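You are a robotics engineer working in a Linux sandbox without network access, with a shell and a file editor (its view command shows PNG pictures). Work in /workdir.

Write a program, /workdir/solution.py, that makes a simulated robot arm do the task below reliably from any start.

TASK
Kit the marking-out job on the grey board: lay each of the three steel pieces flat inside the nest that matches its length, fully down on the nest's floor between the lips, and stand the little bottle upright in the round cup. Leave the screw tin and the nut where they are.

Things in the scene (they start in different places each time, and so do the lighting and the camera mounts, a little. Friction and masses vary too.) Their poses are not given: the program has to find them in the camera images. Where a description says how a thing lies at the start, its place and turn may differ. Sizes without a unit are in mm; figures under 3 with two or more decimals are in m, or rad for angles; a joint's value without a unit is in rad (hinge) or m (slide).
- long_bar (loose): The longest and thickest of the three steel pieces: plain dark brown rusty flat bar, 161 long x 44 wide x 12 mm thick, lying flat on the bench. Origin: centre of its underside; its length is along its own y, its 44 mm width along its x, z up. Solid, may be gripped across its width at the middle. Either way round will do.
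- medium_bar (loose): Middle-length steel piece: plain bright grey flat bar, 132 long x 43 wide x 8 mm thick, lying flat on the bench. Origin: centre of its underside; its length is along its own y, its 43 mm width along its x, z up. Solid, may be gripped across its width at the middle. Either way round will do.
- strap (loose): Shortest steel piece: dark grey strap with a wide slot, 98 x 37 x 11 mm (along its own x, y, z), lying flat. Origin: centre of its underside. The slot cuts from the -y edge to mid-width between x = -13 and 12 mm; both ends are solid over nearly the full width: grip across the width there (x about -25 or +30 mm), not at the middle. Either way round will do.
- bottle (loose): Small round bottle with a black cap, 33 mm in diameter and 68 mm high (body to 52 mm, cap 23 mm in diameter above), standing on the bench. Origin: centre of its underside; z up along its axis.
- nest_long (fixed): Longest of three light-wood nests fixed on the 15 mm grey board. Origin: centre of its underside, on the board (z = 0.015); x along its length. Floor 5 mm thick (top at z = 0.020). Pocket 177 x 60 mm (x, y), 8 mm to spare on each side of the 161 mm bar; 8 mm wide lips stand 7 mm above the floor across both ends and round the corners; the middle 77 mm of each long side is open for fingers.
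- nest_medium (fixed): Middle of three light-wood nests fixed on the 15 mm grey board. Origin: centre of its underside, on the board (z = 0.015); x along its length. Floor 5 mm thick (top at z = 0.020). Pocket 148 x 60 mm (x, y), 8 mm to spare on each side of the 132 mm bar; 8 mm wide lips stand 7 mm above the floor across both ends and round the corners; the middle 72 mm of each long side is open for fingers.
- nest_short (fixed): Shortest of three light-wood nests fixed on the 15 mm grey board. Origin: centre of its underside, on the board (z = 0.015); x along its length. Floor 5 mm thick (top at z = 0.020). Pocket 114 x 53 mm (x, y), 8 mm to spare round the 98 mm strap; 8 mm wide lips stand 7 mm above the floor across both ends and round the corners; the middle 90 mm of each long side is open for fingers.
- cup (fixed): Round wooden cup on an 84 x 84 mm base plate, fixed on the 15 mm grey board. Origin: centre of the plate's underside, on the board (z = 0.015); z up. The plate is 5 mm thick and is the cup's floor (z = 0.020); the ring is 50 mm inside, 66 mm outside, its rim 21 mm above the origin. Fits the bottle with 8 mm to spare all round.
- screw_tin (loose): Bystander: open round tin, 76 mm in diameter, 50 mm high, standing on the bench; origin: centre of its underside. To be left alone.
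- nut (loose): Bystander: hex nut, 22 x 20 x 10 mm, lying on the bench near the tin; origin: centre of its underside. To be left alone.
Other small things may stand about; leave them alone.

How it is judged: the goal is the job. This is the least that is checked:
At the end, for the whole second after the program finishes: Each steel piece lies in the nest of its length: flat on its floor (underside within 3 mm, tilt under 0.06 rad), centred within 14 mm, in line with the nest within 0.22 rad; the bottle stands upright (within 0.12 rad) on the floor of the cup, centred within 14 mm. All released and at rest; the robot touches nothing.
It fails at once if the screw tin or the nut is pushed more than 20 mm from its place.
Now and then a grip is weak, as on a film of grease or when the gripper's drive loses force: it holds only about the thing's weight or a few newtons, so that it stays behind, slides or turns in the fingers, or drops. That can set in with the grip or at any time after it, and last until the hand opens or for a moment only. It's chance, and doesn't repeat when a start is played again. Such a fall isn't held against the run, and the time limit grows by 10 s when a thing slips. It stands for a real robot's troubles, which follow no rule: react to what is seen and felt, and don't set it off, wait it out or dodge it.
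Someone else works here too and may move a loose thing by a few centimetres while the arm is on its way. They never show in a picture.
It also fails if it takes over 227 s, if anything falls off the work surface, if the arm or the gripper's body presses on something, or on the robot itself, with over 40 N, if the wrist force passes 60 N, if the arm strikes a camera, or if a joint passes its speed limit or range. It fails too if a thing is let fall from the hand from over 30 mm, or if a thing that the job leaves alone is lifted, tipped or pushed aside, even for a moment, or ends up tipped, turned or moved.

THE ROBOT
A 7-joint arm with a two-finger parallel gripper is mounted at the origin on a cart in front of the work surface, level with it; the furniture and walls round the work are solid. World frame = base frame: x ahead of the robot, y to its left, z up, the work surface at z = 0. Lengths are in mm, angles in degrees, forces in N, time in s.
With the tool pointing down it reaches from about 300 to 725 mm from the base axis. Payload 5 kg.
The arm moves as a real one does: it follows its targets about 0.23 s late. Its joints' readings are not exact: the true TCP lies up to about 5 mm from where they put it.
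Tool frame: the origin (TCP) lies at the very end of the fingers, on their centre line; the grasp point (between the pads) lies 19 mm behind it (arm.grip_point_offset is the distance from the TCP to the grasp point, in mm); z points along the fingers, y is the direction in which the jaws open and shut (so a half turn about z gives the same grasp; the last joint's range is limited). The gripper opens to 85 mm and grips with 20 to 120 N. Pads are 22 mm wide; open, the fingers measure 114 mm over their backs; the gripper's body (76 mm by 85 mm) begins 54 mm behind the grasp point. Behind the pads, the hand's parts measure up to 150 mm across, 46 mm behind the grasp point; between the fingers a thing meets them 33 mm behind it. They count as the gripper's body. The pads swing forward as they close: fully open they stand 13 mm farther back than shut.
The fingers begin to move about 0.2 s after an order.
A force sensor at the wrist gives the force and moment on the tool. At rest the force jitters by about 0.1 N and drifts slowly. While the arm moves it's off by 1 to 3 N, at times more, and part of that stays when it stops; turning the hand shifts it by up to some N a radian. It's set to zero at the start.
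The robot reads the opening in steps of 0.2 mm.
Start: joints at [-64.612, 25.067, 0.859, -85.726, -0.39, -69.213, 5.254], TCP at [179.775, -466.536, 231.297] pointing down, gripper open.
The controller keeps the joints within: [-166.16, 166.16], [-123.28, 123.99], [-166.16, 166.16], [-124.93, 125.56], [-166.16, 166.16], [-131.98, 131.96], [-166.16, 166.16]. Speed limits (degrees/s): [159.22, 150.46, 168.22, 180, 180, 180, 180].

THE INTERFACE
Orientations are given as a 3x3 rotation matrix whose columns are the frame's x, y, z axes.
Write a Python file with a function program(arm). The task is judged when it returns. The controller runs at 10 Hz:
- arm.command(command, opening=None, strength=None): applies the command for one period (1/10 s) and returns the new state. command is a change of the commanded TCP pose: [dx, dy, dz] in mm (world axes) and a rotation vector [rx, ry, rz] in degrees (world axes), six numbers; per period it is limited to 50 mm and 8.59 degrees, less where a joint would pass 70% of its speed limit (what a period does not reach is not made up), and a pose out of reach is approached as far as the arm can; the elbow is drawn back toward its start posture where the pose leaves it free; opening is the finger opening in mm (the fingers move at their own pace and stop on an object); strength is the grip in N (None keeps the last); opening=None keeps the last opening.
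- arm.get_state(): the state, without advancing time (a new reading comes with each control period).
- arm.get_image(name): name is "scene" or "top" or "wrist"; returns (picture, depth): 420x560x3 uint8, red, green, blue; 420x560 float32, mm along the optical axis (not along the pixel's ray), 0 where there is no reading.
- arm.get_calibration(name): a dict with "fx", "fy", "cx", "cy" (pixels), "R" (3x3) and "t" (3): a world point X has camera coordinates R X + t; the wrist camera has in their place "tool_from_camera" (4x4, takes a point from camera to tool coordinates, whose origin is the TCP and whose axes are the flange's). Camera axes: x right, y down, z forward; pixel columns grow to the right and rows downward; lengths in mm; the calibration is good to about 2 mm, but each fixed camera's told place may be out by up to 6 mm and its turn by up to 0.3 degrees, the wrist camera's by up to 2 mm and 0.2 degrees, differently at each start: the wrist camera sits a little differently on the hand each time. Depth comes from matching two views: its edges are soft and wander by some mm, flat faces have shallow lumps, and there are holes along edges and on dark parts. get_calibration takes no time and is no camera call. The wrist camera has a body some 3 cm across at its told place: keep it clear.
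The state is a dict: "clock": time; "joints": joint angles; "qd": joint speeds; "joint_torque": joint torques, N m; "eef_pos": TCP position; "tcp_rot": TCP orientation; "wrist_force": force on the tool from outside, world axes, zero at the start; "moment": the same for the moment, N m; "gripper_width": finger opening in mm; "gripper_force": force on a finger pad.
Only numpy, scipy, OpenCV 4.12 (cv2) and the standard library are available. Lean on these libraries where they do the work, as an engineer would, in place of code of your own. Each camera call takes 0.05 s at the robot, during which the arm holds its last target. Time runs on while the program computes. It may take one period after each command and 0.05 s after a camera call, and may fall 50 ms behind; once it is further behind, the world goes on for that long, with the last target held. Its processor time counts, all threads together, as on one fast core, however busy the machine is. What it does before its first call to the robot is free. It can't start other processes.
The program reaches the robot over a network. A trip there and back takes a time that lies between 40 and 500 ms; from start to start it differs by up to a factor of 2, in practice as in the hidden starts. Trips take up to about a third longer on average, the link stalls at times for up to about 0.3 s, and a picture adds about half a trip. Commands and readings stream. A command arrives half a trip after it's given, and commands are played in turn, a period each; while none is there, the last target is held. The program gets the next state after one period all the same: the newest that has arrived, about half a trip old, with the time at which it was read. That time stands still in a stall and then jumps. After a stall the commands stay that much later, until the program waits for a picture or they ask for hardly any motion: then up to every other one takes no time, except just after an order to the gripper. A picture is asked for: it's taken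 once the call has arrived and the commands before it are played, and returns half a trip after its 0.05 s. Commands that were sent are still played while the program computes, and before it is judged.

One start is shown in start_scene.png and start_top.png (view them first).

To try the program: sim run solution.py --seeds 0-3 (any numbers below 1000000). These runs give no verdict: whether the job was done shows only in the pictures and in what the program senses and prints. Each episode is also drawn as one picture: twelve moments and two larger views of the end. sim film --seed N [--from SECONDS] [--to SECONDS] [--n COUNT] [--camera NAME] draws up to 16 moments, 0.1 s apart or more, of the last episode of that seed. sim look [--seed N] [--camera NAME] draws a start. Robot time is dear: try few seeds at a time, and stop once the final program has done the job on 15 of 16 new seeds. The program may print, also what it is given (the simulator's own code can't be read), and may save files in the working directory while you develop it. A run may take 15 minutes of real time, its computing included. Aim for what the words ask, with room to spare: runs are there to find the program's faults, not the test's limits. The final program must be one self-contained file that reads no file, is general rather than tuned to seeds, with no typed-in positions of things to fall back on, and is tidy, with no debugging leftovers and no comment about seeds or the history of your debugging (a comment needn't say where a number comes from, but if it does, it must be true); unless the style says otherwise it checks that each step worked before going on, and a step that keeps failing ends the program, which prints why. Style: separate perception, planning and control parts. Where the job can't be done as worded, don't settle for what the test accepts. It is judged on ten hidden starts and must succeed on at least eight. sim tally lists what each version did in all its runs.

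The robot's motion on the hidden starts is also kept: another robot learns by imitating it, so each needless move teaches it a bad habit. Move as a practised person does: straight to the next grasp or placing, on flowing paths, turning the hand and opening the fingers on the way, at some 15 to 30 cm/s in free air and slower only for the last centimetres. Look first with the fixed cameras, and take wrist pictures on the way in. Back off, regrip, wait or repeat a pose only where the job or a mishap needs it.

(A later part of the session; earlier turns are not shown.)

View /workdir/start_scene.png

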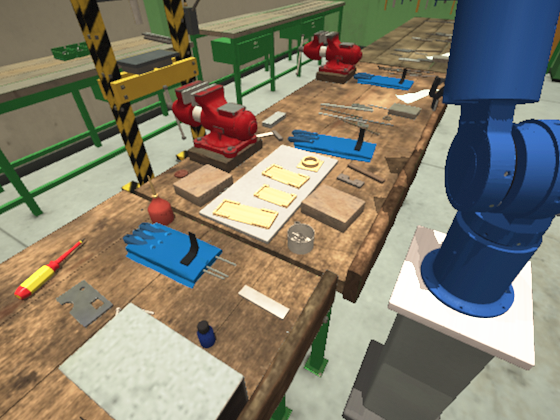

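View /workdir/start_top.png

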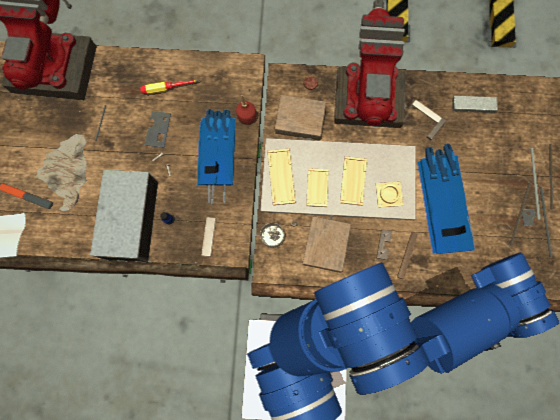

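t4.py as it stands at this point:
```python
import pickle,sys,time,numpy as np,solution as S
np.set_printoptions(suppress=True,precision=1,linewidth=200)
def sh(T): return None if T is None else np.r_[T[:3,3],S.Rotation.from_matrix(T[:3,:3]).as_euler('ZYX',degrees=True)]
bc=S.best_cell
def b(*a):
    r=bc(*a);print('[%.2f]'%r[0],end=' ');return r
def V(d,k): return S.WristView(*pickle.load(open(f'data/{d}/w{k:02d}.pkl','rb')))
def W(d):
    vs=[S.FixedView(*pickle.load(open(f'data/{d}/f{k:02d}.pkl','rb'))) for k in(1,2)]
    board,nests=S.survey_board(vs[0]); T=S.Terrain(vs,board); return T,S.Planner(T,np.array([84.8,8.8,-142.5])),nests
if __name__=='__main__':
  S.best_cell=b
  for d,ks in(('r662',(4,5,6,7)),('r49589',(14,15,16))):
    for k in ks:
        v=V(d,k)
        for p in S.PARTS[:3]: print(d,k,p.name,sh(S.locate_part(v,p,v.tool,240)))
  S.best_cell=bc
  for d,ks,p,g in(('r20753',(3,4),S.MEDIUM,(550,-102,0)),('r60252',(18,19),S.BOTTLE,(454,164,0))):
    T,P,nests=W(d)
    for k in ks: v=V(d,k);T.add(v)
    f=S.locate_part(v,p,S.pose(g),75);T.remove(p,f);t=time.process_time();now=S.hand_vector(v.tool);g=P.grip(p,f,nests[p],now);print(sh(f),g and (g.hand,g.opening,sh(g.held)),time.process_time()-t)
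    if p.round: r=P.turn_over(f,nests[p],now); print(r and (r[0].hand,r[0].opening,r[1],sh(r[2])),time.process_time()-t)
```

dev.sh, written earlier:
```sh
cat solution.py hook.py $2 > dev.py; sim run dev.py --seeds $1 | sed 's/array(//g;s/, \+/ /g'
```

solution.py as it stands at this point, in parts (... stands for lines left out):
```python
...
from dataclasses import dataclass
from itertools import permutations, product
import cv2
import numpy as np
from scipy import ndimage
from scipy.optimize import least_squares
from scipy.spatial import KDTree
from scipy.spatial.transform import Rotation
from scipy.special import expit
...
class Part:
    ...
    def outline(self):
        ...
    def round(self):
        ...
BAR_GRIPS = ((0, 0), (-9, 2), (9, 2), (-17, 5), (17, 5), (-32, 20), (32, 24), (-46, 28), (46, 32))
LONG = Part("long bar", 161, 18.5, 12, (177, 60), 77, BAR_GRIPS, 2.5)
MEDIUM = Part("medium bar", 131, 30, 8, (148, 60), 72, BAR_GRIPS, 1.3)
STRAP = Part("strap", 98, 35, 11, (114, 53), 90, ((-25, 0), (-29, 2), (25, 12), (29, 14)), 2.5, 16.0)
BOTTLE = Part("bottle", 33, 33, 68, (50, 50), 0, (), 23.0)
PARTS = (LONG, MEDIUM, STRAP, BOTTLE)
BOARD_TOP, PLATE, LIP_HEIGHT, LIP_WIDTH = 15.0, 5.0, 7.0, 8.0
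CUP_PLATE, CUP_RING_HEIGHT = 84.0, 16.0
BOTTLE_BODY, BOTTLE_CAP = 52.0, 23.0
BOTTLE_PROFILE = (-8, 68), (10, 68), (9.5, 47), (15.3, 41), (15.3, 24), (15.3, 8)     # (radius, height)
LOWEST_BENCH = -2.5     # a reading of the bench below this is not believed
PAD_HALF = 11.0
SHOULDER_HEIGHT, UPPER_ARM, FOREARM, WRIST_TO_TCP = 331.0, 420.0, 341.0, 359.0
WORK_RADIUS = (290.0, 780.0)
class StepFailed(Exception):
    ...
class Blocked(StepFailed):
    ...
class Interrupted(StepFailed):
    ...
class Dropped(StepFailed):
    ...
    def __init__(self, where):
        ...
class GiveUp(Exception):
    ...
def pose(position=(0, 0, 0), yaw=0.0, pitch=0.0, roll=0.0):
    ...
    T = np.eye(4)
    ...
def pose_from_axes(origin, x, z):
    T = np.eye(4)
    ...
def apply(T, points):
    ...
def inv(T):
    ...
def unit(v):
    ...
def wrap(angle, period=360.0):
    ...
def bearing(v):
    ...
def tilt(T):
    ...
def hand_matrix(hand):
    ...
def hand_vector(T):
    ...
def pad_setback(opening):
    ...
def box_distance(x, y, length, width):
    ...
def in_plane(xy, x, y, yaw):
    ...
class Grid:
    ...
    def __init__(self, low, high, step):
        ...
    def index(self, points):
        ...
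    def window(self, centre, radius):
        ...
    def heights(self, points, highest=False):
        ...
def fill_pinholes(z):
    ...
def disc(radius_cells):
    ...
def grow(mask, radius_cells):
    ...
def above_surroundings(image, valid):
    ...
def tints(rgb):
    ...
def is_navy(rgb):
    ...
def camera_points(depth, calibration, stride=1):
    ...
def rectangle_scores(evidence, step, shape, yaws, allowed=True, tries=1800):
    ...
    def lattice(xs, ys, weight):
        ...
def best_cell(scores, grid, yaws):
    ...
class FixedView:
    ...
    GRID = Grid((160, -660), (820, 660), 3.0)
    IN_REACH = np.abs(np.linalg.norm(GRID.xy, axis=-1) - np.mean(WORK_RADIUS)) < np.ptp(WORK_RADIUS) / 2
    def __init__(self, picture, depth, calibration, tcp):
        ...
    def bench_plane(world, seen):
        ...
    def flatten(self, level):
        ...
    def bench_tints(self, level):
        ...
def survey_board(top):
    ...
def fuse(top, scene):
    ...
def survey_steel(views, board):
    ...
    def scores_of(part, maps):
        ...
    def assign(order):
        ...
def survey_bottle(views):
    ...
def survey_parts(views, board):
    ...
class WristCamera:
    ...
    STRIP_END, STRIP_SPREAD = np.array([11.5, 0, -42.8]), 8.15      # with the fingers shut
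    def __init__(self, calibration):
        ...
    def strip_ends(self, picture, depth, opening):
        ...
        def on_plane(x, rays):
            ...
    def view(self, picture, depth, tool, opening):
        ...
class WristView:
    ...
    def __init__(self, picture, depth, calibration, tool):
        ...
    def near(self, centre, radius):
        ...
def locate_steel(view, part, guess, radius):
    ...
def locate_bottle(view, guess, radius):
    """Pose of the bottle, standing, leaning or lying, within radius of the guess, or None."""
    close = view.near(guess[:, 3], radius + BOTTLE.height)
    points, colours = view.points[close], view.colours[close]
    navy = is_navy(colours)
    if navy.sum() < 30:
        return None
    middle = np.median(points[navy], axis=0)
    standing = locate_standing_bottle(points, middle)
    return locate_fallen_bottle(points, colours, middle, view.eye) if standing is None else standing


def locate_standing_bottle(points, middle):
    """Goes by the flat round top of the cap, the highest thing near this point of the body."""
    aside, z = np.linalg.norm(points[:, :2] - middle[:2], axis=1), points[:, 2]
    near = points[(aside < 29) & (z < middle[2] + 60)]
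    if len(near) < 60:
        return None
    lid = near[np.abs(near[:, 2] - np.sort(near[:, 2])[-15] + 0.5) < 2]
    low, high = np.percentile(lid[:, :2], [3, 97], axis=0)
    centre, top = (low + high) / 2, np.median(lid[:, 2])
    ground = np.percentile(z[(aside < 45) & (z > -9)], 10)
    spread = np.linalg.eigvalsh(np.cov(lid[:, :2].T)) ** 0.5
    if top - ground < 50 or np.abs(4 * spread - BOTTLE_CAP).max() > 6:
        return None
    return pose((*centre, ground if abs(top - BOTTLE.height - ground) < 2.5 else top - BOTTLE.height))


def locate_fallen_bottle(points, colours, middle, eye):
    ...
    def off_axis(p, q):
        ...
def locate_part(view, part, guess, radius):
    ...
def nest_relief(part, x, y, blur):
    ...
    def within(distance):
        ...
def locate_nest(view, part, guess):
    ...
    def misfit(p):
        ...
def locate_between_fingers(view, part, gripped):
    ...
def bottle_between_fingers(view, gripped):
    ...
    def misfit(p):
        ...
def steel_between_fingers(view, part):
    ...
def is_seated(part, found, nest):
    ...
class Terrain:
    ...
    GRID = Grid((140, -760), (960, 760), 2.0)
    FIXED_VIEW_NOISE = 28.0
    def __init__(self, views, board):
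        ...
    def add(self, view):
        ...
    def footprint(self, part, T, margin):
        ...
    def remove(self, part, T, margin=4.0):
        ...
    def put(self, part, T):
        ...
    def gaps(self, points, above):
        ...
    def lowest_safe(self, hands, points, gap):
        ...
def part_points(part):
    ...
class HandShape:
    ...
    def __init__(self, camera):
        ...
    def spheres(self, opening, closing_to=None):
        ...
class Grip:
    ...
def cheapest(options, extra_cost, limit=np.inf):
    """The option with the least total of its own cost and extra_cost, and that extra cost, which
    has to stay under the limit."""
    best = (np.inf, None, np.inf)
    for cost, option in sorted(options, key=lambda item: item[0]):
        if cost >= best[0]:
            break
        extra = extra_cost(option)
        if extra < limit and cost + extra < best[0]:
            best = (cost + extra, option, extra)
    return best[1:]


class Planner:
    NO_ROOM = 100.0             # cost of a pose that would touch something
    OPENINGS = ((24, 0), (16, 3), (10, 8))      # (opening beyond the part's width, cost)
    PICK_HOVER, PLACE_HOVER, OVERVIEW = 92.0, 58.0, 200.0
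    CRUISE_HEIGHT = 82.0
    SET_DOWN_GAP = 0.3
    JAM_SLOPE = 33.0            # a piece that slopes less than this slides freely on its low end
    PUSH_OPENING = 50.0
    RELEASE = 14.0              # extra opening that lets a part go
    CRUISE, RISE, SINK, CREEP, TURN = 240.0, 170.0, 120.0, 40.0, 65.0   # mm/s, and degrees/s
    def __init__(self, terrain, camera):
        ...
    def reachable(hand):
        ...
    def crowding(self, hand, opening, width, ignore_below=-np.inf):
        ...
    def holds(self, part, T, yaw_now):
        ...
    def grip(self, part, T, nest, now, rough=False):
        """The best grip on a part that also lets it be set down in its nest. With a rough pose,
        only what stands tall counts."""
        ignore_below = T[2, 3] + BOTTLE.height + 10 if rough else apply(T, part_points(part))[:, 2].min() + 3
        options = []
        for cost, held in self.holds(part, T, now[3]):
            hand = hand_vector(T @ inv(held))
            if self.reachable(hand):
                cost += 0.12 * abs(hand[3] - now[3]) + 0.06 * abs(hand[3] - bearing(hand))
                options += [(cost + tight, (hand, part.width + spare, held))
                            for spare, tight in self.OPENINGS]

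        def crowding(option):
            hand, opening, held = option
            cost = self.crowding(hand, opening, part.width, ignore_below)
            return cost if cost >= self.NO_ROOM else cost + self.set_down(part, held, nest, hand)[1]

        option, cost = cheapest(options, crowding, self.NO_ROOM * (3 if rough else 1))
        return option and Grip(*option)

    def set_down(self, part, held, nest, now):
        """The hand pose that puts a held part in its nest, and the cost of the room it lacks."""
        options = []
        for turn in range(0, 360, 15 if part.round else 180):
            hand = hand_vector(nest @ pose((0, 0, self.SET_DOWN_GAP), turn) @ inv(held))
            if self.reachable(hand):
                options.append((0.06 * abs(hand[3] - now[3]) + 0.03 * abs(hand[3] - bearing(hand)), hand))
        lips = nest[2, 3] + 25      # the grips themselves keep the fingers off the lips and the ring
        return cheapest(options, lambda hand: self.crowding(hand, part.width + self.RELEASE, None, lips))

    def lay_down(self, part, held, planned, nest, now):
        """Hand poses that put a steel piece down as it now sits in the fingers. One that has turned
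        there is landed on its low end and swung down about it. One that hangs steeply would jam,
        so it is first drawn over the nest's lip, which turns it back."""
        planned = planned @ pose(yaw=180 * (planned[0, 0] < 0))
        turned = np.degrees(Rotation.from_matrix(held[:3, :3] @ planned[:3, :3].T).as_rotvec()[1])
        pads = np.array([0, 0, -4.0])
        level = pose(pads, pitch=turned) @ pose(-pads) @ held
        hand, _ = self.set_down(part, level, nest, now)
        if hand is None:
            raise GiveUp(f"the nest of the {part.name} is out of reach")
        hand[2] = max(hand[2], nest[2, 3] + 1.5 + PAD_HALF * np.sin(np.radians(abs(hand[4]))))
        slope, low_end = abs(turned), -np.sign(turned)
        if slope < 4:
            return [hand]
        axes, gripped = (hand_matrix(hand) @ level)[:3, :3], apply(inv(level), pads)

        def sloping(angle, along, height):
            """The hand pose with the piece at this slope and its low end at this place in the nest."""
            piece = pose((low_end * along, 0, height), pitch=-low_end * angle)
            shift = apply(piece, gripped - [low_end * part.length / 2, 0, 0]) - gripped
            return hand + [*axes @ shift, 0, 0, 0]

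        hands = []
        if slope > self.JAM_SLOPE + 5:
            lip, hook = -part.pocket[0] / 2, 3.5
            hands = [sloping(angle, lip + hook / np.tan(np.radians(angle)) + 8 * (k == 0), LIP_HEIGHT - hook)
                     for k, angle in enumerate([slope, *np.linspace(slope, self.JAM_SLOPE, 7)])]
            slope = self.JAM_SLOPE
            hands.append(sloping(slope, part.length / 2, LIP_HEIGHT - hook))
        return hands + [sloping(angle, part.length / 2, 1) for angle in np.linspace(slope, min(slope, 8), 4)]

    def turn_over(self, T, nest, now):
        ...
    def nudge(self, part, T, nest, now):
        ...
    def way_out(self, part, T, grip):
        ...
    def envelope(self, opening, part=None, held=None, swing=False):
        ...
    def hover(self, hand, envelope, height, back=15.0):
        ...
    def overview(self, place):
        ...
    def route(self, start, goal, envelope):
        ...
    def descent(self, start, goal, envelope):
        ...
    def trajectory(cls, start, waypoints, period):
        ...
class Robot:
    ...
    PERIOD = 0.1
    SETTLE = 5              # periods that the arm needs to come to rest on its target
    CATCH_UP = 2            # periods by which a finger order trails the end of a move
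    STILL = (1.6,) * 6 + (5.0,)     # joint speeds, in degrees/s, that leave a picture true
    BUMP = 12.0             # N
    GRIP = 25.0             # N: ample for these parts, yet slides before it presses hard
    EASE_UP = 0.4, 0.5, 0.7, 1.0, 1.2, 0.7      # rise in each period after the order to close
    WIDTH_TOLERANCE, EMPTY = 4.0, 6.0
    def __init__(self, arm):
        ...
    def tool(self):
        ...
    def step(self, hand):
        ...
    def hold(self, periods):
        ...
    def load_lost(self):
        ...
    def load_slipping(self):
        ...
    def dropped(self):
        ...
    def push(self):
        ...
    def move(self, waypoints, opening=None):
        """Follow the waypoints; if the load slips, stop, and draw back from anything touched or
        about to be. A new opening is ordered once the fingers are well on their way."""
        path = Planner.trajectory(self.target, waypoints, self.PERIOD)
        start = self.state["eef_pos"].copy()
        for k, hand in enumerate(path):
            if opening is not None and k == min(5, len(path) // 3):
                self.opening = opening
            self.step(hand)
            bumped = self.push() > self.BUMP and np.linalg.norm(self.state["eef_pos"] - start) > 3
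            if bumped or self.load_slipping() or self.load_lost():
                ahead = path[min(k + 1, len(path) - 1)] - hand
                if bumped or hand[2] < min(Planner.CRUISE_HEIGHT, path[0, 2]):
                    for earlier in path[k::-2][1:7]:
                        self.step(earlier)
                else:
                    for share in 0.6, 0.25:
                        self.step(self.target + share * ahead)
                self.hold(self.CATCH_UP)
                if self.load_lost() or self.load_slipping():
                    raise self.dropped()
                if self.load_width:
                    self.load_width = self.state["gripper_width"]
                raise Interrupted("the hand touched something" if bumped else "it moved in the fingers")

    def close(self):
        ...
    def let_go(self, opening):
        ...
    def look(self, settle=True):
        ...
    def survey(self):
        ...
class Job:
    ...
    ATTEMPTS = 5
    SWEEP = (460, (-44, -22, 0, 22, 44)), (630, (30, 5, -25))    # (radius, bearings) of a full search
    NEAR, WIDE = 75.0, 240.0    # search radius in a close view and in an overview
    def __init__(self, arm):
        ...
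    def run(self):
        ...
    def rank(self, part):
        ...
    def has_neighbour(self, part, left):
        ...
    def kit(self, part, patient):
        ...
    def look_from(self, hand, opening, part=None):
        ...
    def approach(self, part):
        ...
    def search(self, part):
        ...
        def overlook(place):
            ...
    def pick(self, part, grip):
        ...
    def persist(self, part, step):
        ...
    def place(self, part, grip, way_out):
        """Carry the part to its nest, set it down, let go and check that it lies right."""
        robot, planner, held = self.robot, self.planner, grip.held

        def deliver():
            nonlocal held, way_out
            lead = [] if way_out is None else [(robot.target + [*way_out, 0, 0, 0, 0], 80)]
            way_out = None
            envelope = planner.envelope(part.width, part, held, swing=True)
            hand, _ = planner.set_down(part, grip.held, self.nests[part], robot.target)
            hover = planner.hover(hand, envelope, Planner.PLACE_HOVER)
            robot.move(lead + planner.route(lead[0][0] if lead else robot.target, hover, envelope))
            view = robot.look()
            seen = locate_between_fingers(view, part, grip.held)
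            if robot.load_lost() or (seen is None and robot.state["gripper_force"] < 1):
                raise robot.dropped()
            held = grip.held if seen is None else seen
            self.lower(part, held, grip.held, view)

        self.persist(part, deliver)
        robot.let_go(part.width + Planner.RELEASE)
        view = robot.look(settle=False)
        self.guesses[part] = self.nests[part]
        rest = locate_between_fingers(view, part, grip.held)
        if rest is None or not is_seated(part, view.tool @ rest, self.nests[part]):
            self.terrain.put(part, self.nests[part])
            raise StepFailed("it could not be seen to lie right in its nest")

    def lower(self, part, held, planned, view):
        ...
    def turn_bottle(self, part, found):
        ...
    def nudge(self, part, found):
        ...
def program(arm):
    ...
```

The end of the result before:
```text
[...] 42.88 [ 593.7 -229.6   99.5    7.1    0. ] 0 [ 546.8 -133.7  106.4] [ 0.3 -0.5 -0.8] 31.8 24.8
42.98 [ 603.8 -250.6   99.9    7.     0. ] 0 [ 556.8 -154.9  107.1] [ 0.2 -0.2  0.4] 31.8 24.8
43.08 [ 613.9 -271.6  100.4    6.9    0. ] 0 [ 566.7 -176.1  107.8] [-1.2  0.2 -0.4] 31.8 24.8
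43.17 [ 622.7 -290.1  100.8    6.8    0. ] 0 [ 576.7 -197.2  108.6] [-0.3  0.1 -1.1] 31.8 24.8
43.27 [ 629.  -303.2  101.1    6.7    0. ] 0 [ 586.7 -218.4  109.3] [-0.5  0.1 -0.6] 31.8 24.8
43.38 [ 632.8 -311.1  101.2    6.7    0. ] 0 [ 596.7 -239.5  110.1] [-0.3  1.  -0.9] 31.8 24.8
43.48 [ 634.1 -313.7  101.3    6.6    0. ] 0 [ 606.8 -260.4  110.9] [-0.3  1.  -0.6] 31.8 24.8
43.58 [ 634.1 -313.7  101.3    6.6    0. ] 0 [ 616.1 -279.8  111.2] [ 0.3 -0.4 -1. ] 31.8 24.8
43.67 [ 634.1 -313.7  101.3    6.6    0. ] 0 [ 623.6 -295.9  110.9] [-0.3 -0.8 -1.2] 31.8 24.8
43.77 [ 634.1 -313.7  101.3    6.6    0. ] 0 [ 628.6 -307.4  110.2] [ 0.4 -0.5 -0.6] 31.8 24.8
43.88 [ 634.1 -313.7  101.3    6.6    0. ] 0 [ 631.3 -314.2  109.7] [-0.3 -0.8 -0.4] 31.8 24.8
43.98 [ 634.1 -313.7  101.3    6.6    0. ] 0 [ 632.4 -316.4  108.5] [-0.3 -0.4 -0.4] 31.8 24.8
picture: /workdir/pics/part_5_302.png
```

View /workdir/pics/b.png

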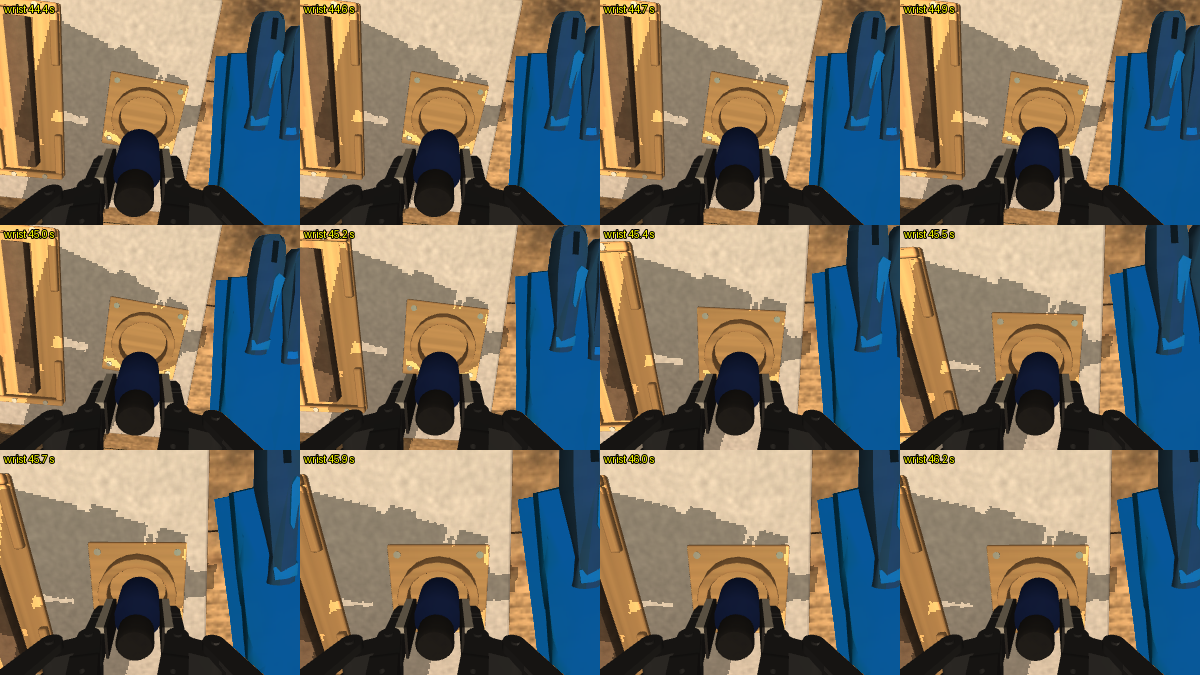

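```bash
cd /workdir && cat > e14.py <<'E'
exec(open('ed.py').read())
rep("    SET_DOWN_GAP = 0.3\n","    SET_DOWN_GAP = 2.3          # left under a part when it is let go, since the arm is very stiff\n")
rep('''        options = []
        for turn in range(0, 360, 15 if part.round else 180):
            hand = hand_vector(nest @ pose((0, 0, self.SET_DOWN_GAP), turn) @ inv(held))
''','''        options, unturned = [], now[3] - hand_vector(nest @ inv(held))[3]
        for turn in unturned + np.arange(0, 360, 15) if part.round else (0, 180):
            hand = hand_vector(nest @ pose((0, 0, self.SET_DOWN_GAP), turn) @ inv(held))
''')
rep("piece = pose((low_end * along, 0, height), pitch","piece = pose((low_end * along, 0, height - self.SET_DOWN_GAP), pitch")
rep("part.length / 2, 1) for angle in np.linspace(slope, min(slope, 8), 4)]","part.length / 2, 2) for angle in np.linspace(slope, min(slope, 8), 4)]")
save()
E
python e14.py; awk 'length>110' solution.py; md5sum solution.py; sim run solution.py --seeds 400-403 | tee f1.txt
```

```text
c723ff5552170192f3791952fe731e9d  solution.py
seed 400: ran (51.26 s, 1.25 s of it while the program computed)
  peaks (forces smoothed over 0.04 s; joint_speed as a share of its limit): {'wrist_N': 21.26, 'joint_speed': 0.27}
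  printed:
    long bar: in place
    medium bar: in place
    strap: in place
    bottle: in place
seed 401: ran (52.63 s, 0.84 s of it while the program computed)
  peaks (forces smoothed over 0.04 s; joint_speed as a share of its limit): {'wrist_N': 28.14, 'joint_speed': 0.31}; upsets: ['long_bar was moved 19 mm at 15.8 s']
  printed:
    medium bar: in place
    long bar: in place
    strap: the hand touched something
    strap: in place
    bottle: in place
seed 402: ran (55.27 s, 1.56 s of it while the program computed)
  peaks (forces smoothed over 0.04 s; joint_speed as a share of its limit): {'wrist_N': 19.0, 'joint_speed': 0.26}; upsets: ['long_bar was moved 20 mm at 2.6 s']
  printed:
    long bar: in place
    medium bar: it slipped from the fingers
    medium bar: in place
    strap: in place
    bottle: in place
seed 403: ran (51.63 s, 1.44 s of it while the program computed)
  peaks (forces smoothed over 0.04 s; joint_speed as a share of its limit): {'wrist_N': 26.81, 'joint_speed': 0.23}; upsets: ['long_bar was moved 28 mm at 3.1 s']
  printed:
    long bar: in place
    strap: in place
    medium bar: in place
    bottle: in place
seed 400 drawn, picture: /workdir/pics/film_69_400.png
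seed 401 drawn, picture: /workdir/pics/film_69_401.png
seed 402 drawn, picture: /workdir/pics/film_69_402.png
seed 403 drawn, picture: /workdir/pics/film_69_403.png
4 run
```

```bash
cd /workdir && sim film --seed 401 --from 26 --to 38 --n 16 --camera wrist && cp $(ls -t pics/part_*_401.png | head -1) pics/b.png
```

View /workdir/pics/b.png

```text
picture: /workdir/pics/part_6_401.png
```

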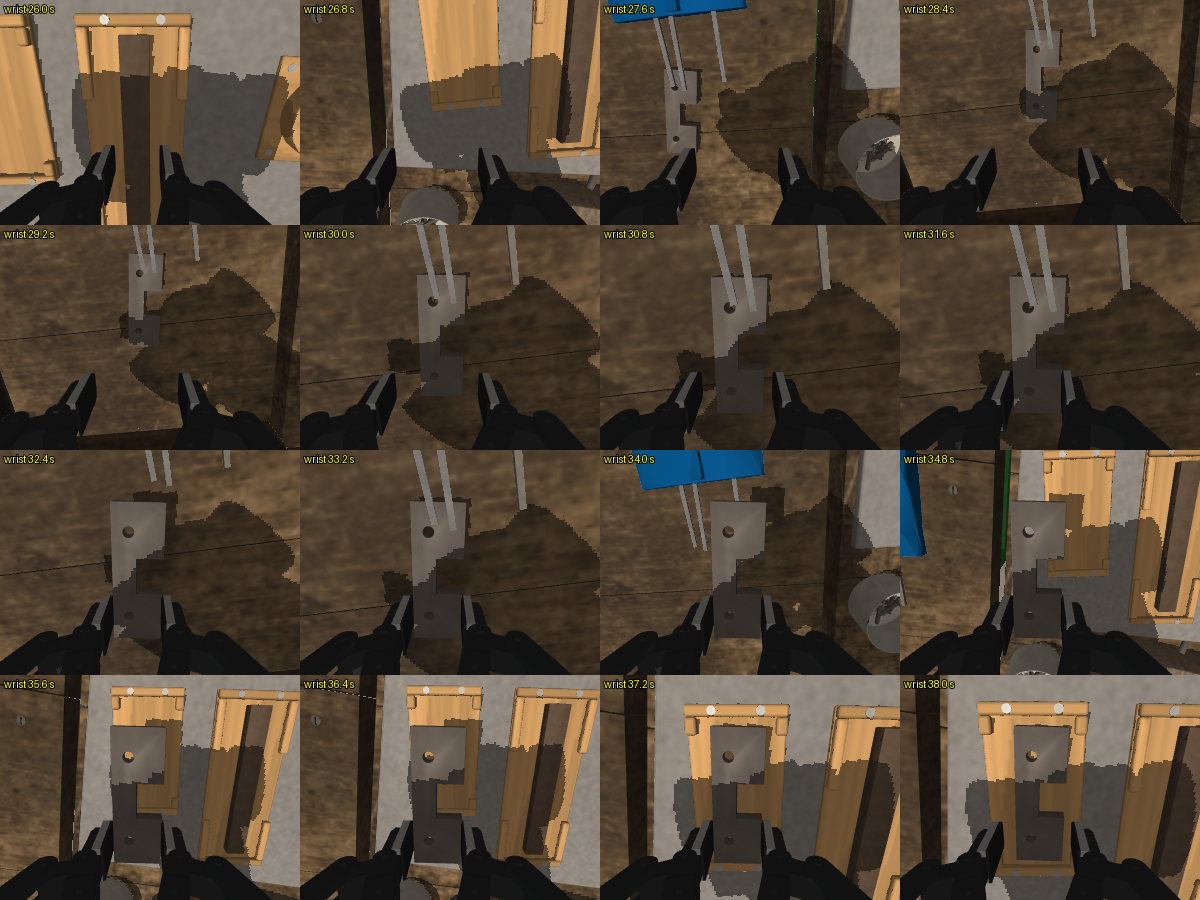

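```bash
cd /workdir && cat > e15.py <<'E'
exec(open('ed.py').read())
rep('''        robot, planner, held = self.robot, self.planner, grip.held

        def deliver():
            nonlocal held, way_out
            lead = [] if way_out is None else [(robot.target + [*way_out, 0, 0, 0, 0], 80)]
            way_out = None
''','''        robot, planner, held = self.robot, self.planner, grip.held
        lifted = robot.target + [0, 0, 2, 0, 0, 0]

        def deliver():
            nonlocal held
            lead = []
            if way_out is not None and np.all(np.abs(robot.target - lifted)[:3] < [*np.abs(way_out) + 3, 5]):
                lead = [(np.r_[robot.target[:2], lifted[2:]], 8), (lifted + [*way_out, 0, 0, 0, 0], 80)]
''')
rep("planner.route(lead[0][0] if lead","planner.route(lead[-1][0] if lead")
save()
E
python e15.py; awk 'length>110' solution.py; python -m pyflakes solution.py; bash dev.sh 401 | grep -A8 "'strap'\|peaks"; python - <<'E'
import glob,os,subprocess
d=max(glob.glob('data/r*'),key=os.path.getmtime)[5:]; print(subprocess.run(['python','lg.py',d,'30.6-34'],capture_output=True,text=True).stdout)
E
```

```text
  peaks (forces smoothed over 0.04 s; joint_speed as a share of its limit): {'wrist_N': 29.72 'joint_speed': 0.31}; upsets: ['long_bar was moved 19 mm at 15.6 s']
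  printed:
    data/r10333
          look qd 1.56
      5.2 locate_part ('medium bar' [ 381.3 -212.3 0.6 -9.6 0.  0. ]) [ 2.3 -5.3]))
       grip [ 381.3 -212.3    1.    -9.6    0.    -0. ] 54 held [   0.    -0.     0.5    0.     0.  -180. ]
      7.5   width 28.905 push 1.7
     10.5 locate_between_fingers [ -4.1   0.    3.5   0.   -0.4 180. ]
     10.5 locate_nest ([ 658.9 -285.3 17.  6.9 0.  0. ]) [-2.1 -6.3]))
--
     28.5 locate_part ('strap' [488.  321.8 -1.3 -7.8 0.  0. ]) [ 1.  -2.2]))
       grip [463.2 325.2  -0.1  -7.8   0.   -0. ] 59 held [  25.    -0.     1.2    0.     0.  -180. ]
     30.9   width 33.825 push 16.9
       way out [-26.  15.]
     34.8 locate_between_fingers [ 25.5   0.    2.8   0.   -0.8 180. ]
     34.8 locate_nest ([648.4 75.7 18.3 8.5 0.  0. ]) [ 2.4 -5.3]))
     37.4 locate_between_fingers [ 26.    0.    5.4   0.   -0.3 180. ]
       seated True [ 0.7 -1.2  0.  -0.   0.2 -0.1]
    strap: in place
30.70 [463.2 325.2   4.4  -7.8   0. ] 0 [463.4 325.    1. ] [-0.4 -0.6 -0.4] 55.6 0.0
30.79 [463.2 325.2   4.4  -7.8   0. ] 0 [463.4 325.    1. ] [-0.3 -0.7 -0.3] 42.0 0.0
30.90 [463.2 325.2   4.4  -7.8   0. ] 0 [463.5 324.9   1. ] [-3.4 -0.1 16.5] 33.8 25.8
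30.99 [463.2 325.2   4.5  -7.8   0. ] 0 [463.5 324.9   1. ] [-3.2 -1.3 19.3] 33.8 26.1
31.10 [463.2 325.2   4.8  -7.8   0. ] 0 [463.6 324.9   1. ] [-5.4 -1.1 21.7] 33.8 26.3
31.20 [462.8 325.4   5.3  -7.8   0. ] 0 [463.6 325.    1. ] [-5.3 -2.4 23.1] 33.8 26.5
31.29 [461.1 326.4   5.8  -7.8   0. ] 0 [463.6 325.    0.9] [-6.  -2.5 25.2] 33.8 26.7
31.40 [457.7 328.4   6.2  -7.8   0. ] 0 [463.7 325.    0.9] [-5.7 -2.3 25.8] 33.8 26.8
31.50 [452.5 331.4   6.4  -7.8   0. ] 0 [463.7 325.    0.9] [-5.8 -2.3 27.3] 33.8 26.9
31.59 [446.7 334.7   8.   -7.8   0. ] 0 [463.8 325.    0.9] [-7.  -3.1 29.2] 33.8 27.1
31.70 [441.9 337.5  13.1  -7.8   0. ] 0 [463.8 325.    1. ] [-4.9 -3.  22.4] 33.8 26.5
31.80 [438.8 339.3  22.6  -7.8   0. ] 0 [463.3 324.8   1.1] [1.4 0.4 7.7] 33.8 24.9
31.89 [437.5 340.   36.2  -7.8   0. ] 0 [461.9 323.9   1.1] [ 1.4 -0.5  5.3] 33.8 24.8
32.00 [437.8 339.4  52.1  -7.8   0. ] 0 [457.4 324.7   1.2] [ 0.7 -1.2  1.5] 33.8 24.6
32.10 [440.3 335.4  66.9  -7.5   0. ] 0 [451.  328.    2.5] [-0.2 -0.4 -2.7] 33.8 25.0
32.20 [446.  326.6  78.9  -7.    0. ] 0 [445.2 334.6   7.2] [-1.1 -0.8 -2. ] 33.8 25.1
32.29 [454.7 312.8  88.4  -6.1   0. ] 0 [441.8 340.4  14.7] [-0.3  0.2 -2.8] 33.8 25.0
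32.39 [466.1 295.   95.4  -5.    0. ] 0 [438.8 341.4  26. ] [-0.5 -0.  -2.4] 33.8 25.0
32.50 [478.5 275.5 100.6  -3.7   0. ] 0 [437.2 338.6  40.3] [ 0.  -1.1 -2.4] 33.8 25.1
32.60 [491.1 255.7 104.   -2.5   0. ] 0 [436.2 336.4  54.1] [-1.2  0.9 -2. ] 33.8 25.1
32.69 [503.8 235.8 105.6  -1.2   0. ] 0 [440.5 332.7  67.3] [-1.   0.7 -1.8] 33.8 25.1
32.80 [516.6 215.7 105.7   0.1   0. ] 0 [449.5 320.8  80.4] [ 0.1 -0.1 -0.9] 33.8 25.1
32.90 [529.4 195.6 104.9   1.3   0. ] 0 [459.2 304.8  89.4] [-0.1 -0.6 -2.7] 33.8 25.1
33.00 [542.3 175.5 104.1   2.6   0. ] 0 [469.4 288.2  96.2] [-1.  -0.1 -2.4] 33.8 25.0
33.10 [555.1 155.3 103.3   3.9   0. ] 0 [481.2 269.9 101.3] [-0.4 -0.3 -1.8] 33.8 25.1
33.20 [568.  135.2 102.4   5.2   0. ] 0 [493.5 250.5 104.6] [ 0.4 -0.3 -1.5] 33.8 25.1
33.30 [580.8 115.  101.6   6.4   0. ] 0 [506.3 230.8 107.1] [-0.7 -0.4 -2.7] 33.8 25.0
33.40 [592.   97.4 100.9   7.6   0. ] 0 [519.9 211.2 110.3] [-0.5 -0.5 -2.4] 33.8 25.1
33.50 [600.1  84.8 100.4   8.4   0. ] 0 [533.5 191.4 112.5] [-0.2 -1.4 -1. ] 33.8 25.1
33.60 [604.9  77.3 100.1   8.8   0. ] 0 [546.3 171.2 112.2] [-0.5 -0.  -1.6] 33.8 25.1
33.70 [606.5  74.7 100.    9.    0. ] 0 [558.8 150.9 111. ] [-0.2 -1.3 -1. ] 33.8 25.1
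33.80 [606.5  74.7 100.    9.    0. ] 0 [571.4 130.9 110.2] [ 0.  -0.7 -2.7] 33.8 25.1
33.90 [606.5  74.7 100.    9.    0. ] 0 [583.3 111.9 109.4] [-0.2 -1.6 -2.1] 33.8 25.1
33.99 [606.5  74.7 100.    9.    0. ] 0 [592.4  96.9 108.6] [ 0.3 -0.7 -2.4] 33.8 25.1
```

```bash
cd /workdir && cat > e16.py <<'E'
exec(open('ed.py').read())
rep('''        start = self.state["eef_pos"].copy()
''','''        start = self.state["eef_pos"].copy()
        grace = 10 if self.load_width and self.target[2] < 45 else 3    # a fresh grip presses on the bench
''')
rep('''- start) > 3
''','''- start) > grace
''')
save()
E
python e16.py; awk 'length>110' solution.py; md5sum solution.py; sim run solution.py --seeds 500-503 | tee f1.txt
```

```text
c2150e8c72f8e3dab943452ced3b5adb  solution.py
seed 500: ran (57.24 s, 1.29 s of it while the program computed)
  peaks (forces smoothed over 0.04 s; joint_speed as a share of its limit): {'wrist_N': 36.0, 'joint_speed': 0.31}; upsets: ['long_bar was moved 22 mm at 15.5 s']
  printed:
    strap: in place
    medium bar: in place
    long bar: in place
    bottle: it is not where it was expected
    bottle: in place
seed 501: ran (49.69 s, 0.96 s of it while the program computed)
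  peaks (forces smoothed over 0.04 s; joint_speed as a share of its limit): {'wrist_N': 22.37, 'joint_speed': 0.31}
  printed:
    long bar: in place
    medium bar: in place
    strap: in place
    bottle: in place
seed 502: ran (49.82 s, 0.97 s of it while the program computed)
  peaks (forces smoothed over 0.04 s; joint_speed as a share of its limit): {'wrist_N': 30.32, 'joint_speed': 0.28}; upsets: ['long_bar was moved 20 mm at 2.7 s']
  printed:
    medium bar: in place
    long bar: in place
    strap: in place
    bottle: in place
seed 503: ran (49.52 s, 0.97 s of it while the program computed)
  peaks (forces smoothed over 0.04 s; joint_speed as a share of its limit): {'wrist_N': 24.13, 'joint_speed': 0.24}
  printed:
    strap: in place
    long bar: in place
    medium bar: in place
    bottle: in place
seed 500 drawn, picture: /workdir/pics/film_74_500.png
seed 501 drawn, picture: /workdir/pics/film_74_501.png
seed 502 drawn, picture: /workdir/pics/film_74_502.png
seed 503 drawn, picture: /workdir/pics/film_74_503.png
4 run
```

```bash
cd /workdir && sim film --seed 500 --from 37 --to 49 --n 12 --camera wrist && cp $(ls -t pics/part_*_500.png | head -1) pics/b.png
```

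View /workdir/pics/b.png

```text
picture: /workdir/pics/part_7_500.png
```

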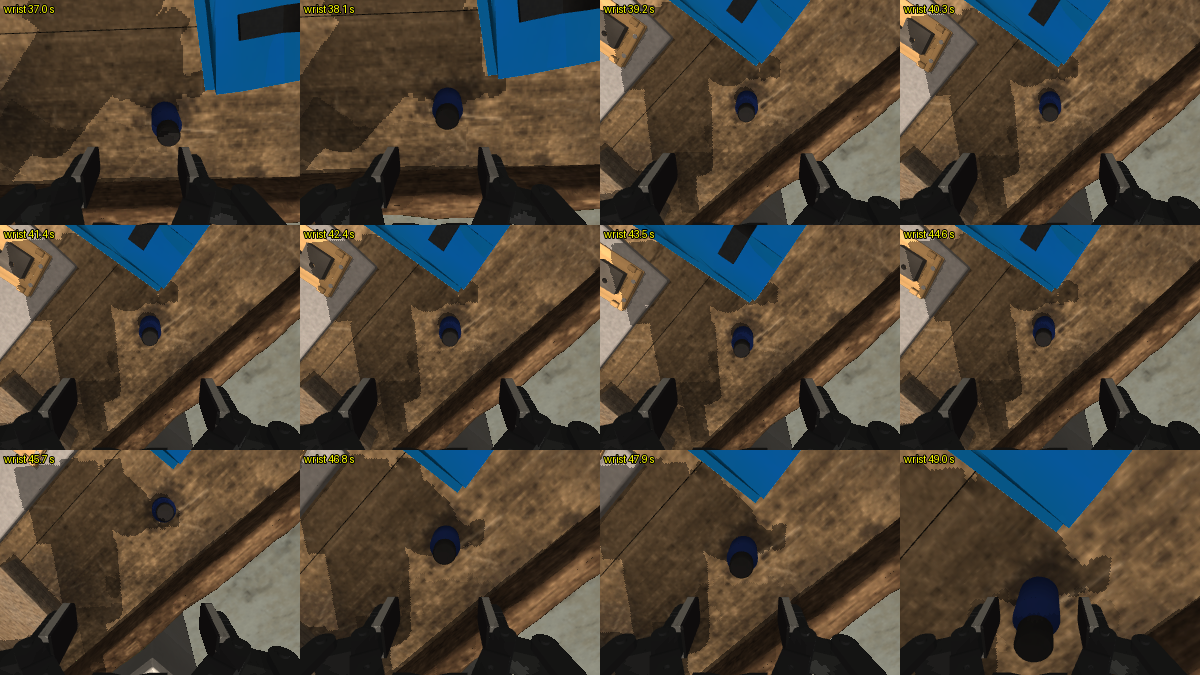

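```bash
cd /workdir && bash dev.sh 500 | grep "data/\|bottle\|peaks"; cat > t19.py <<'E'
from t4 import *
import glob,os,cv2
d=max(glob.glob('data/r*'),key=os.path.getmtime); o=[]
for k in (10,11):
    a=pickle.load(open(f'{d}/w{k}.pkl','rb')); im=a[0].copy(); v=S.WristView(*a); n=S.is_navy(v.colours); print(n.sum(),np.median(v.points[n],0))
    m=S.is_navy(cv2.blur(im,(3,3))); im2=im.copy(); im2[m]=(255,0,0); o.append(np.hstack([im,im2]))
cv2.imwrite('pics/a.png',np.vstack(o)[...,::-1])
E
python t19.py
```

View /workdir/pics/a.png

```text
  peaks (forces smoothed over 0.04 s; joint_speed as a share of its limit): {'wrist_N': 35.69 'joint_speed': 0.31}; upsets: ['long_bar was moved 22 mm at 15.6 s']
    data/r21453
     37.9 locate_part ('bottle' None None)
    bottle: it is not where it was expected
     41.4 locate_part ('bottle' None None)
     44.0 locate_part ('bottle' None None)
     45.7 locate_part ('bottle' [ 362.9 -387.6 -1.9 0.  0.  0. ]) [ 32. -68.]))
     47.5 locate_part ('bottle' [ 362.5 -388.1 -3.1 0.  0.  0. ]) [-0.4 -0.5]))
    bottle: in place
1236 [ 455.5 -477.2   36.3]
253 [ 453.  -469.1   34.4]
```

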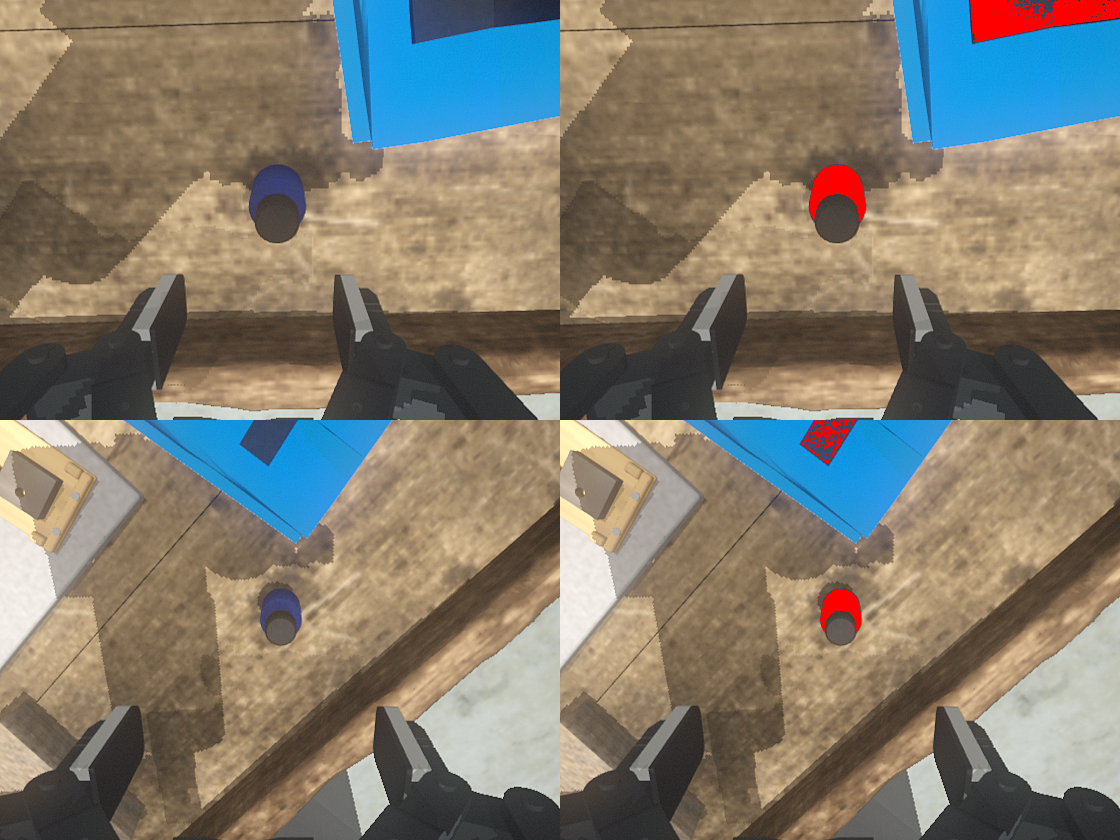

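```bash
cd /workdir && cat > e17.py <<'E'
exec(open('ed.py').read())
between('''    navy = is_navy(colours)
    if navy.sum() < 30''','def locate_standing','''    navy = is_navy(colours)
    grid = Grid(guess[:2, 3] - 2 * radius, guess[:2, 3] + 2 * radius, 4.0)
    cells, filled = grid.index(points[navy]), np.zeros(grid.shape, bool)
    filled[cells] = True
    labels, purple = ndimage.label(grow(filled, 1))[0][cells], tints(colours[navy])[1]
    patches = [labels == label for label in np.flatnonzero(np.bincount(labels) >= 30)]
    for patch in sorted(patches, key=lambda patch: -np.median(purple[patch])):
        middle = np.median(points[navy][patch], axis=0)
        found = locate_standing_bottle(points, middle)
        if found is None:
            found = locate_fallen_bottle(points, colours, middle, view.eye)
        if found is not None:
            return found
    return None


''')
rep('''within radius of the guess, or None."""
    close = view''','''within radius of the guess, or None. Each
    navy patch is tried, the deepest in colour first."""
    close = view''')
save()
E
python e17.py; python -m pyflakes solution.py; cat > t20.py <<'E'
from t4 import *
import glob
for f in sorted(glob.glob('data/r*/w*.pkl')):
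    v=S.WristView(*pickle.load(open(f,'rb'))); n=S.is_navy(v.colours).sum()
    if v.tool[2,3]>85:
        r=S.locate_bottle(v,v.tool,240)
        if n>30: print(f[5:-4],n,v.tool[:3,3],None if r is None else (r[:3,3],round(S.tilt(r))))
E
python t20.py
```

```text
r10333/w10 298 [ 406.3 -383.2  115.6] (array([ 424.1, -392.5,   -2.3]), 0)
r10333/w11 53 [ 655.2 -164.5  104.1] None
r1794/w01 303 [ 379.4 -389.    92.9] (array([ 458.6, -452.7,   10.2]), 65)
r1794/w07 658 [461.8 251.   93.8] (array([373.9, 224.3,  -1.4]), 2)
r1794/w10 254 [358.6 215.8 116.1] (array([375.4, 225. ,  -1.3]), 0)
r20753/w01 894 [ 372.6 -252.1   93.1] (array([ 357.4, -399.5,   -8.5]), 2)
r20753/w11 303 [ 343.5 -388.7  116.3] (array([ 354.4, -400. ,   -2.2]), 0)
r20753/w12 487 [ 376.5 -409.   200.4] (array([ 400.4, -394.7,   13.1]), 69)
r20753/w13 406 [ 420.7 -445.   110.9] (array([ 401. , -394.9,   13.3]), 71)
r21117/w07 724 [459.3 226.   93.9] (array([514.1, 312.8,  -2.4]), 0)
r21117/w10 257 [496.5 310.7 115.9] (array([515.3, 313.2,  -2.2]), 0)
r21117/w11 72 [682.1 -57.2 102.2] None
r21453/w01 826 [ 348.8 -258.7   93.7] (array([ 364. , -384. ,   -1.3]), 0)
r21453/w10 1236 [ 352.9 -380.9  117.3] (array([ 363.2, -387.4,   -1.8]), 0)
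r21453/w11 253 [ 376.9 -391.6  200.6] (array([ 363. , -388.7,   -2.5]), 0)
r21453/w12 343 [ 380.6 -413.4  199.4] (array([ 362.3, -389.1,   -3. ]), 0)
r21453/w13 55 [ 341.8 -330.5  200.4] (array([ 362.9, -387.6,   -1.9]), 0)
r21453/w14 280 [ 352.3 -377.4  114. ] (array([ 362.5, -388.1,   -3.1]), 0)
r27456/w01 268 [ 417.1 -318.4  115.5] (array([ 424.4, -333.4,   -2.1]), 0)
r27456/w02 453 [ 449.6 -332.   199.7] (array([ 298.5, -345. ,   18.1]), 91)
r27456/w03 1905 [ 382.2 -330.4   86.8] (array([ 434.2, -316.3,   14.2]), 88)
r27456/w04 69 [ 647.1 -143.4  102.7] None
r27456/w06 306 [ 634.  -169.7  130.5] (array([ 641.2, -156.7,   18.6]), 0)
r27456/w10 269 [ 406.3 -333.   115.6] (array([ 424.4, -333.6,   -2.3]), 0)
r27456/w11 48 [ 622.6 -161.9  102.3] None
r27517/w01 791 [ 325.7 -380.7   93.9] (array([ 312.3, -288.6,   -1. ]), 0)
r27517/w11 290 [ 300.8 -289.5  115.1] (array([ 310.5, -287.5,   -0.9]), 0)
r27517/w12 50 [618.9  74.8 102.6] None
r32042/w01 668 [ 366.3 -224.2   94.3] (array([ 313.8, -292.7,   -1. ]), 0)
r32042/w10 268 [ 295.2 -292.1  115.6] (array([ 312. , -295. ,   -0.4]), 0)
r32042/w11 55 [ 598.9 -261.7  102.3] None
r41009/w04 424 [439.2 275.3  94. ] None
r41009/w10 286 [387.2 427.1 115.6] (array([402.9, 437.1,  -2.7]), 0)
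r41009/w11 40 [ 560.6 -304.2  102.5] None
r46556/w07 723 [399.7 218.6  94. ] (array([424.9, 311.6,  -4.6]), 0)
r46556/w10 275 [403.4 310.4 116.7] (array([425.9, 311.9,  -2.4]), 0)
r46556/w11 65 [637.   86.  102.2] None
r48632/w01 762 [ 378.7 -362.3   93.3] (array([ 347.4, -271.1,   -1.5]), 0)
r48632/w10 307 [ 333.5 -277.6  115. ] (array([ 345.5, -271.4,   -1.1]), 0)
r48632/w11 41 [ 667.5 -149.3  102.3] None
r48632/w15 298 [ 334.8 -278.2  117. ] (array([ 343.8, -271.2,   -2.9]), 0)
r49300/w07 776 [421.7 313.1  95.1] (array([372.2, 208.8,  -1. ]), 0)
r49300/w10 273 [352.9 211.6 117.3] (array([372.6, 208. ,  -0.6]), 0)
r49300/w11 47 [631.1  60.8 102.5] None
r49473/w10 257 [472.3 406.1 115.6] (array([492.4, 410.3,  -1.3]), 0)
r49473/w11 1970 [ 687.  -181.4  102.5] None
r49473/w13 1889 [ 697.6 -173.8  108.8] None
r49589/w10 245 [373.6 399.5 115.7] (array([396.8, 402.1,  -3.4]), 0)
r49589/w11 438 [423.5 375.1 200.8] (array([460.9, 194.3,  14.1]), 90)
r49589/w13 462 [ 605.7 -136.1  105.5] None
r49589/w15 287 [ 614.  -178.9  134.3] (array([ 611.7, -162.9,   15.1]), 0)
r49589/w16 440 [443.  271.8 200.4] (array([431.4, 261.4,  13.5]), 89)
r49589/w17 441 [444.2 270.3 200.3] (array([436.9, 259. ,  13.5]), 89)
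r60252/w01 85 [ 345.2 -345.1   93.3] None
r60252/w05 35 [ 533.9 -288.3  113.3] None
r60252/w06 56 [ 541.5 -293.9  118.9] None
r60252/w09 664 [436.3 348.8  95.1] (array([393.7, 270.7,  -2.9]), 3)
r60252/w12 233 [367.4 271.5 116. ] (array([393.5, 271.6,  -4.5]), 0)
r60252/w13 472 [471.2 173.5 200.1] (array([570.6,  77.3,  34.6]), 100)
r60252/w14 461 [521.9  75.1  97.8] (array([451.6,  73.5,  13.2]), 82)
r60252/w17 263 [605.8 -51.1 128.6] (array([620.3, -53.2,  15.8]), 0)
r60252/w18 474 [485.3 152.4 199.8] (array([454. , 164.5,  14. ]), 92)
r662/w09 164 [455.9 128.5 201.9] (array([473.3, 225.4,   1.1]), 0)
r662/w14 1058 [460.7 383.5  95. ] (array([472.6, 227.3,  -3.3]), 2)
r662/w17 265 [450.7 224.4 117. ] (array([472.6, 225.9,   0.1]), 0)
r662/w18 106 [489.5 226.1 200.4] (array([489.5, 215.8,   4.3]), 14)
r662/w19 271 [476.6 203.  118.3] (array([487.1, 210. ,  -0.7]), 0)
r662/w20 69 [592.6  65.  102.2] None
r6844/w01 648 [ 376.3 -337.9   93. ] (array([ 420.1, -284. ,   -2.1]), 0)
r6844/w02 31 [ 564.7 -288.1  100.4] None
r6844/w05 60 [ 540.2 -161.6  100.9] None
r6844/w12 226 [ 397.4 -268.   115.8] (array([ 419.7, -283. ,   -1.8]), 0)
r6844/w13 81 [681.9  81.1 102.4] None
r6844/w15 76 [704.1  75.6 107. ] None
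r6844/w17 268 [700.9  86.4 133.9] (array([705.7,  71.1,  19.3]), 0)
r6844/w18 105 [704.2  74.4 106.8] None
r6844/w20 273 [700.9  86.2 133.9] (array([705.8,  70.7,  19.2]), 0)
r6844/w21 96 [704.4  74.3 106.9] None
r70693/w07 587 [441.2 376.7  93.6] (array([521.6, 299.9,  -5.8]), 0)
r70693/w10 259 [501.5 299.5 114.8] (array([521.7, 297.8,  -6. ]), 0)
r70693/w11 50 [ 619.1 -289.7  102.2] None
r79343/w04 508 [442.4 279.9  95.1] None
r79343/w10 292 [391.4 360.8 115.7] (array([409.6, 354.5,  -3.2]), 0)
r79343/w11 42 [592.2 -13.3 102.5] None
r86/w01 309 [427.7 337.6 115.4] (array([439.9, 327.4,  -0.8]), 0)
r86/w02 475 [462.3 301.1 200.4] (array([501. , 261.1,  15.3]), 83)
r86/w03 967 [454.4 193.8  90.7] (array([497.2, 259.7,  16.2]), 83)
r86/w04 190 [ 579.8 -289.3  101.2] None
r86/w06 267 [ 555.5 -318.   133.4] (array([ 560.6, -313.4,   17.4]), 0)
r86/w07 693 [420.  253.4  94.6] (array([440.1, 328.6,  -2.3]), 0)
r86/w10 289 [418.1 323.8 116.1] (array([441.4, 330.5,  -1.9]), 0)
r86/w11 65 [ 550.2 -306.7  102.3] None
r9295/w01 295 [497.1 268.1 115.9] (array([507.9, 254.5,  -2.6]), 0)
r9295/w02 672 [600.3 119.8 199.4] (array([634.4,  70.4,  35.6]), 90)
r9295/w03 566 [646.3  71.8 200.6] (array([636.1,  73.4,  34.1]), 90)
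r9295/w04 636 [574.7   8.8 101.1] (array([568.7, -72.5,  31.8]), 93)
r9295/w07 744 [691.3 -65.4 134.6] (array([692.4, -41. ,  16.2]), 0)
r9295/w08 698 [443.7 363.6  95.9] (array([510. , 259. ,  -1.1]), 0)
r9295/w11 282 [487.2 256.1 115.7] (array([508.5, 259.8,  -2. ]), 0)
r9295/w12 75 [679.4 -47.9 102.2] None
r9434/w10 886 [463.3 252.6  93.6] (array([474.5, 382.1,  -1.4]), 2)
r9434/w13 214 [448.3 376.8 115.8] (array([477. , 383.5,  -2.1]), 0)
r9434/w14 63 [ 575.9 -302.2  101.9] None
r9719/w01 263 [ 355.8 -190.5  115.5] (array([ 365.1, -212.6,   -1.6]), 0)
r9719/w02 731 [ 418.9 -167.8  200.2] (array([ 432.7, -117. ,   61.4]), 92)
r9719/w03 536 [499.1 -62.7 128.8] (array([ 436.9, -112.9,   61.8]), 94)
r9719/w06 245 [585.2  70.3 131.3] (array([598.4,  73.2,  18.5]), 0)
r9719/w10 250 [ 345.7 -202.7  115.2] (array([ 365.6, -211.7,   -1.2]), 0)
```

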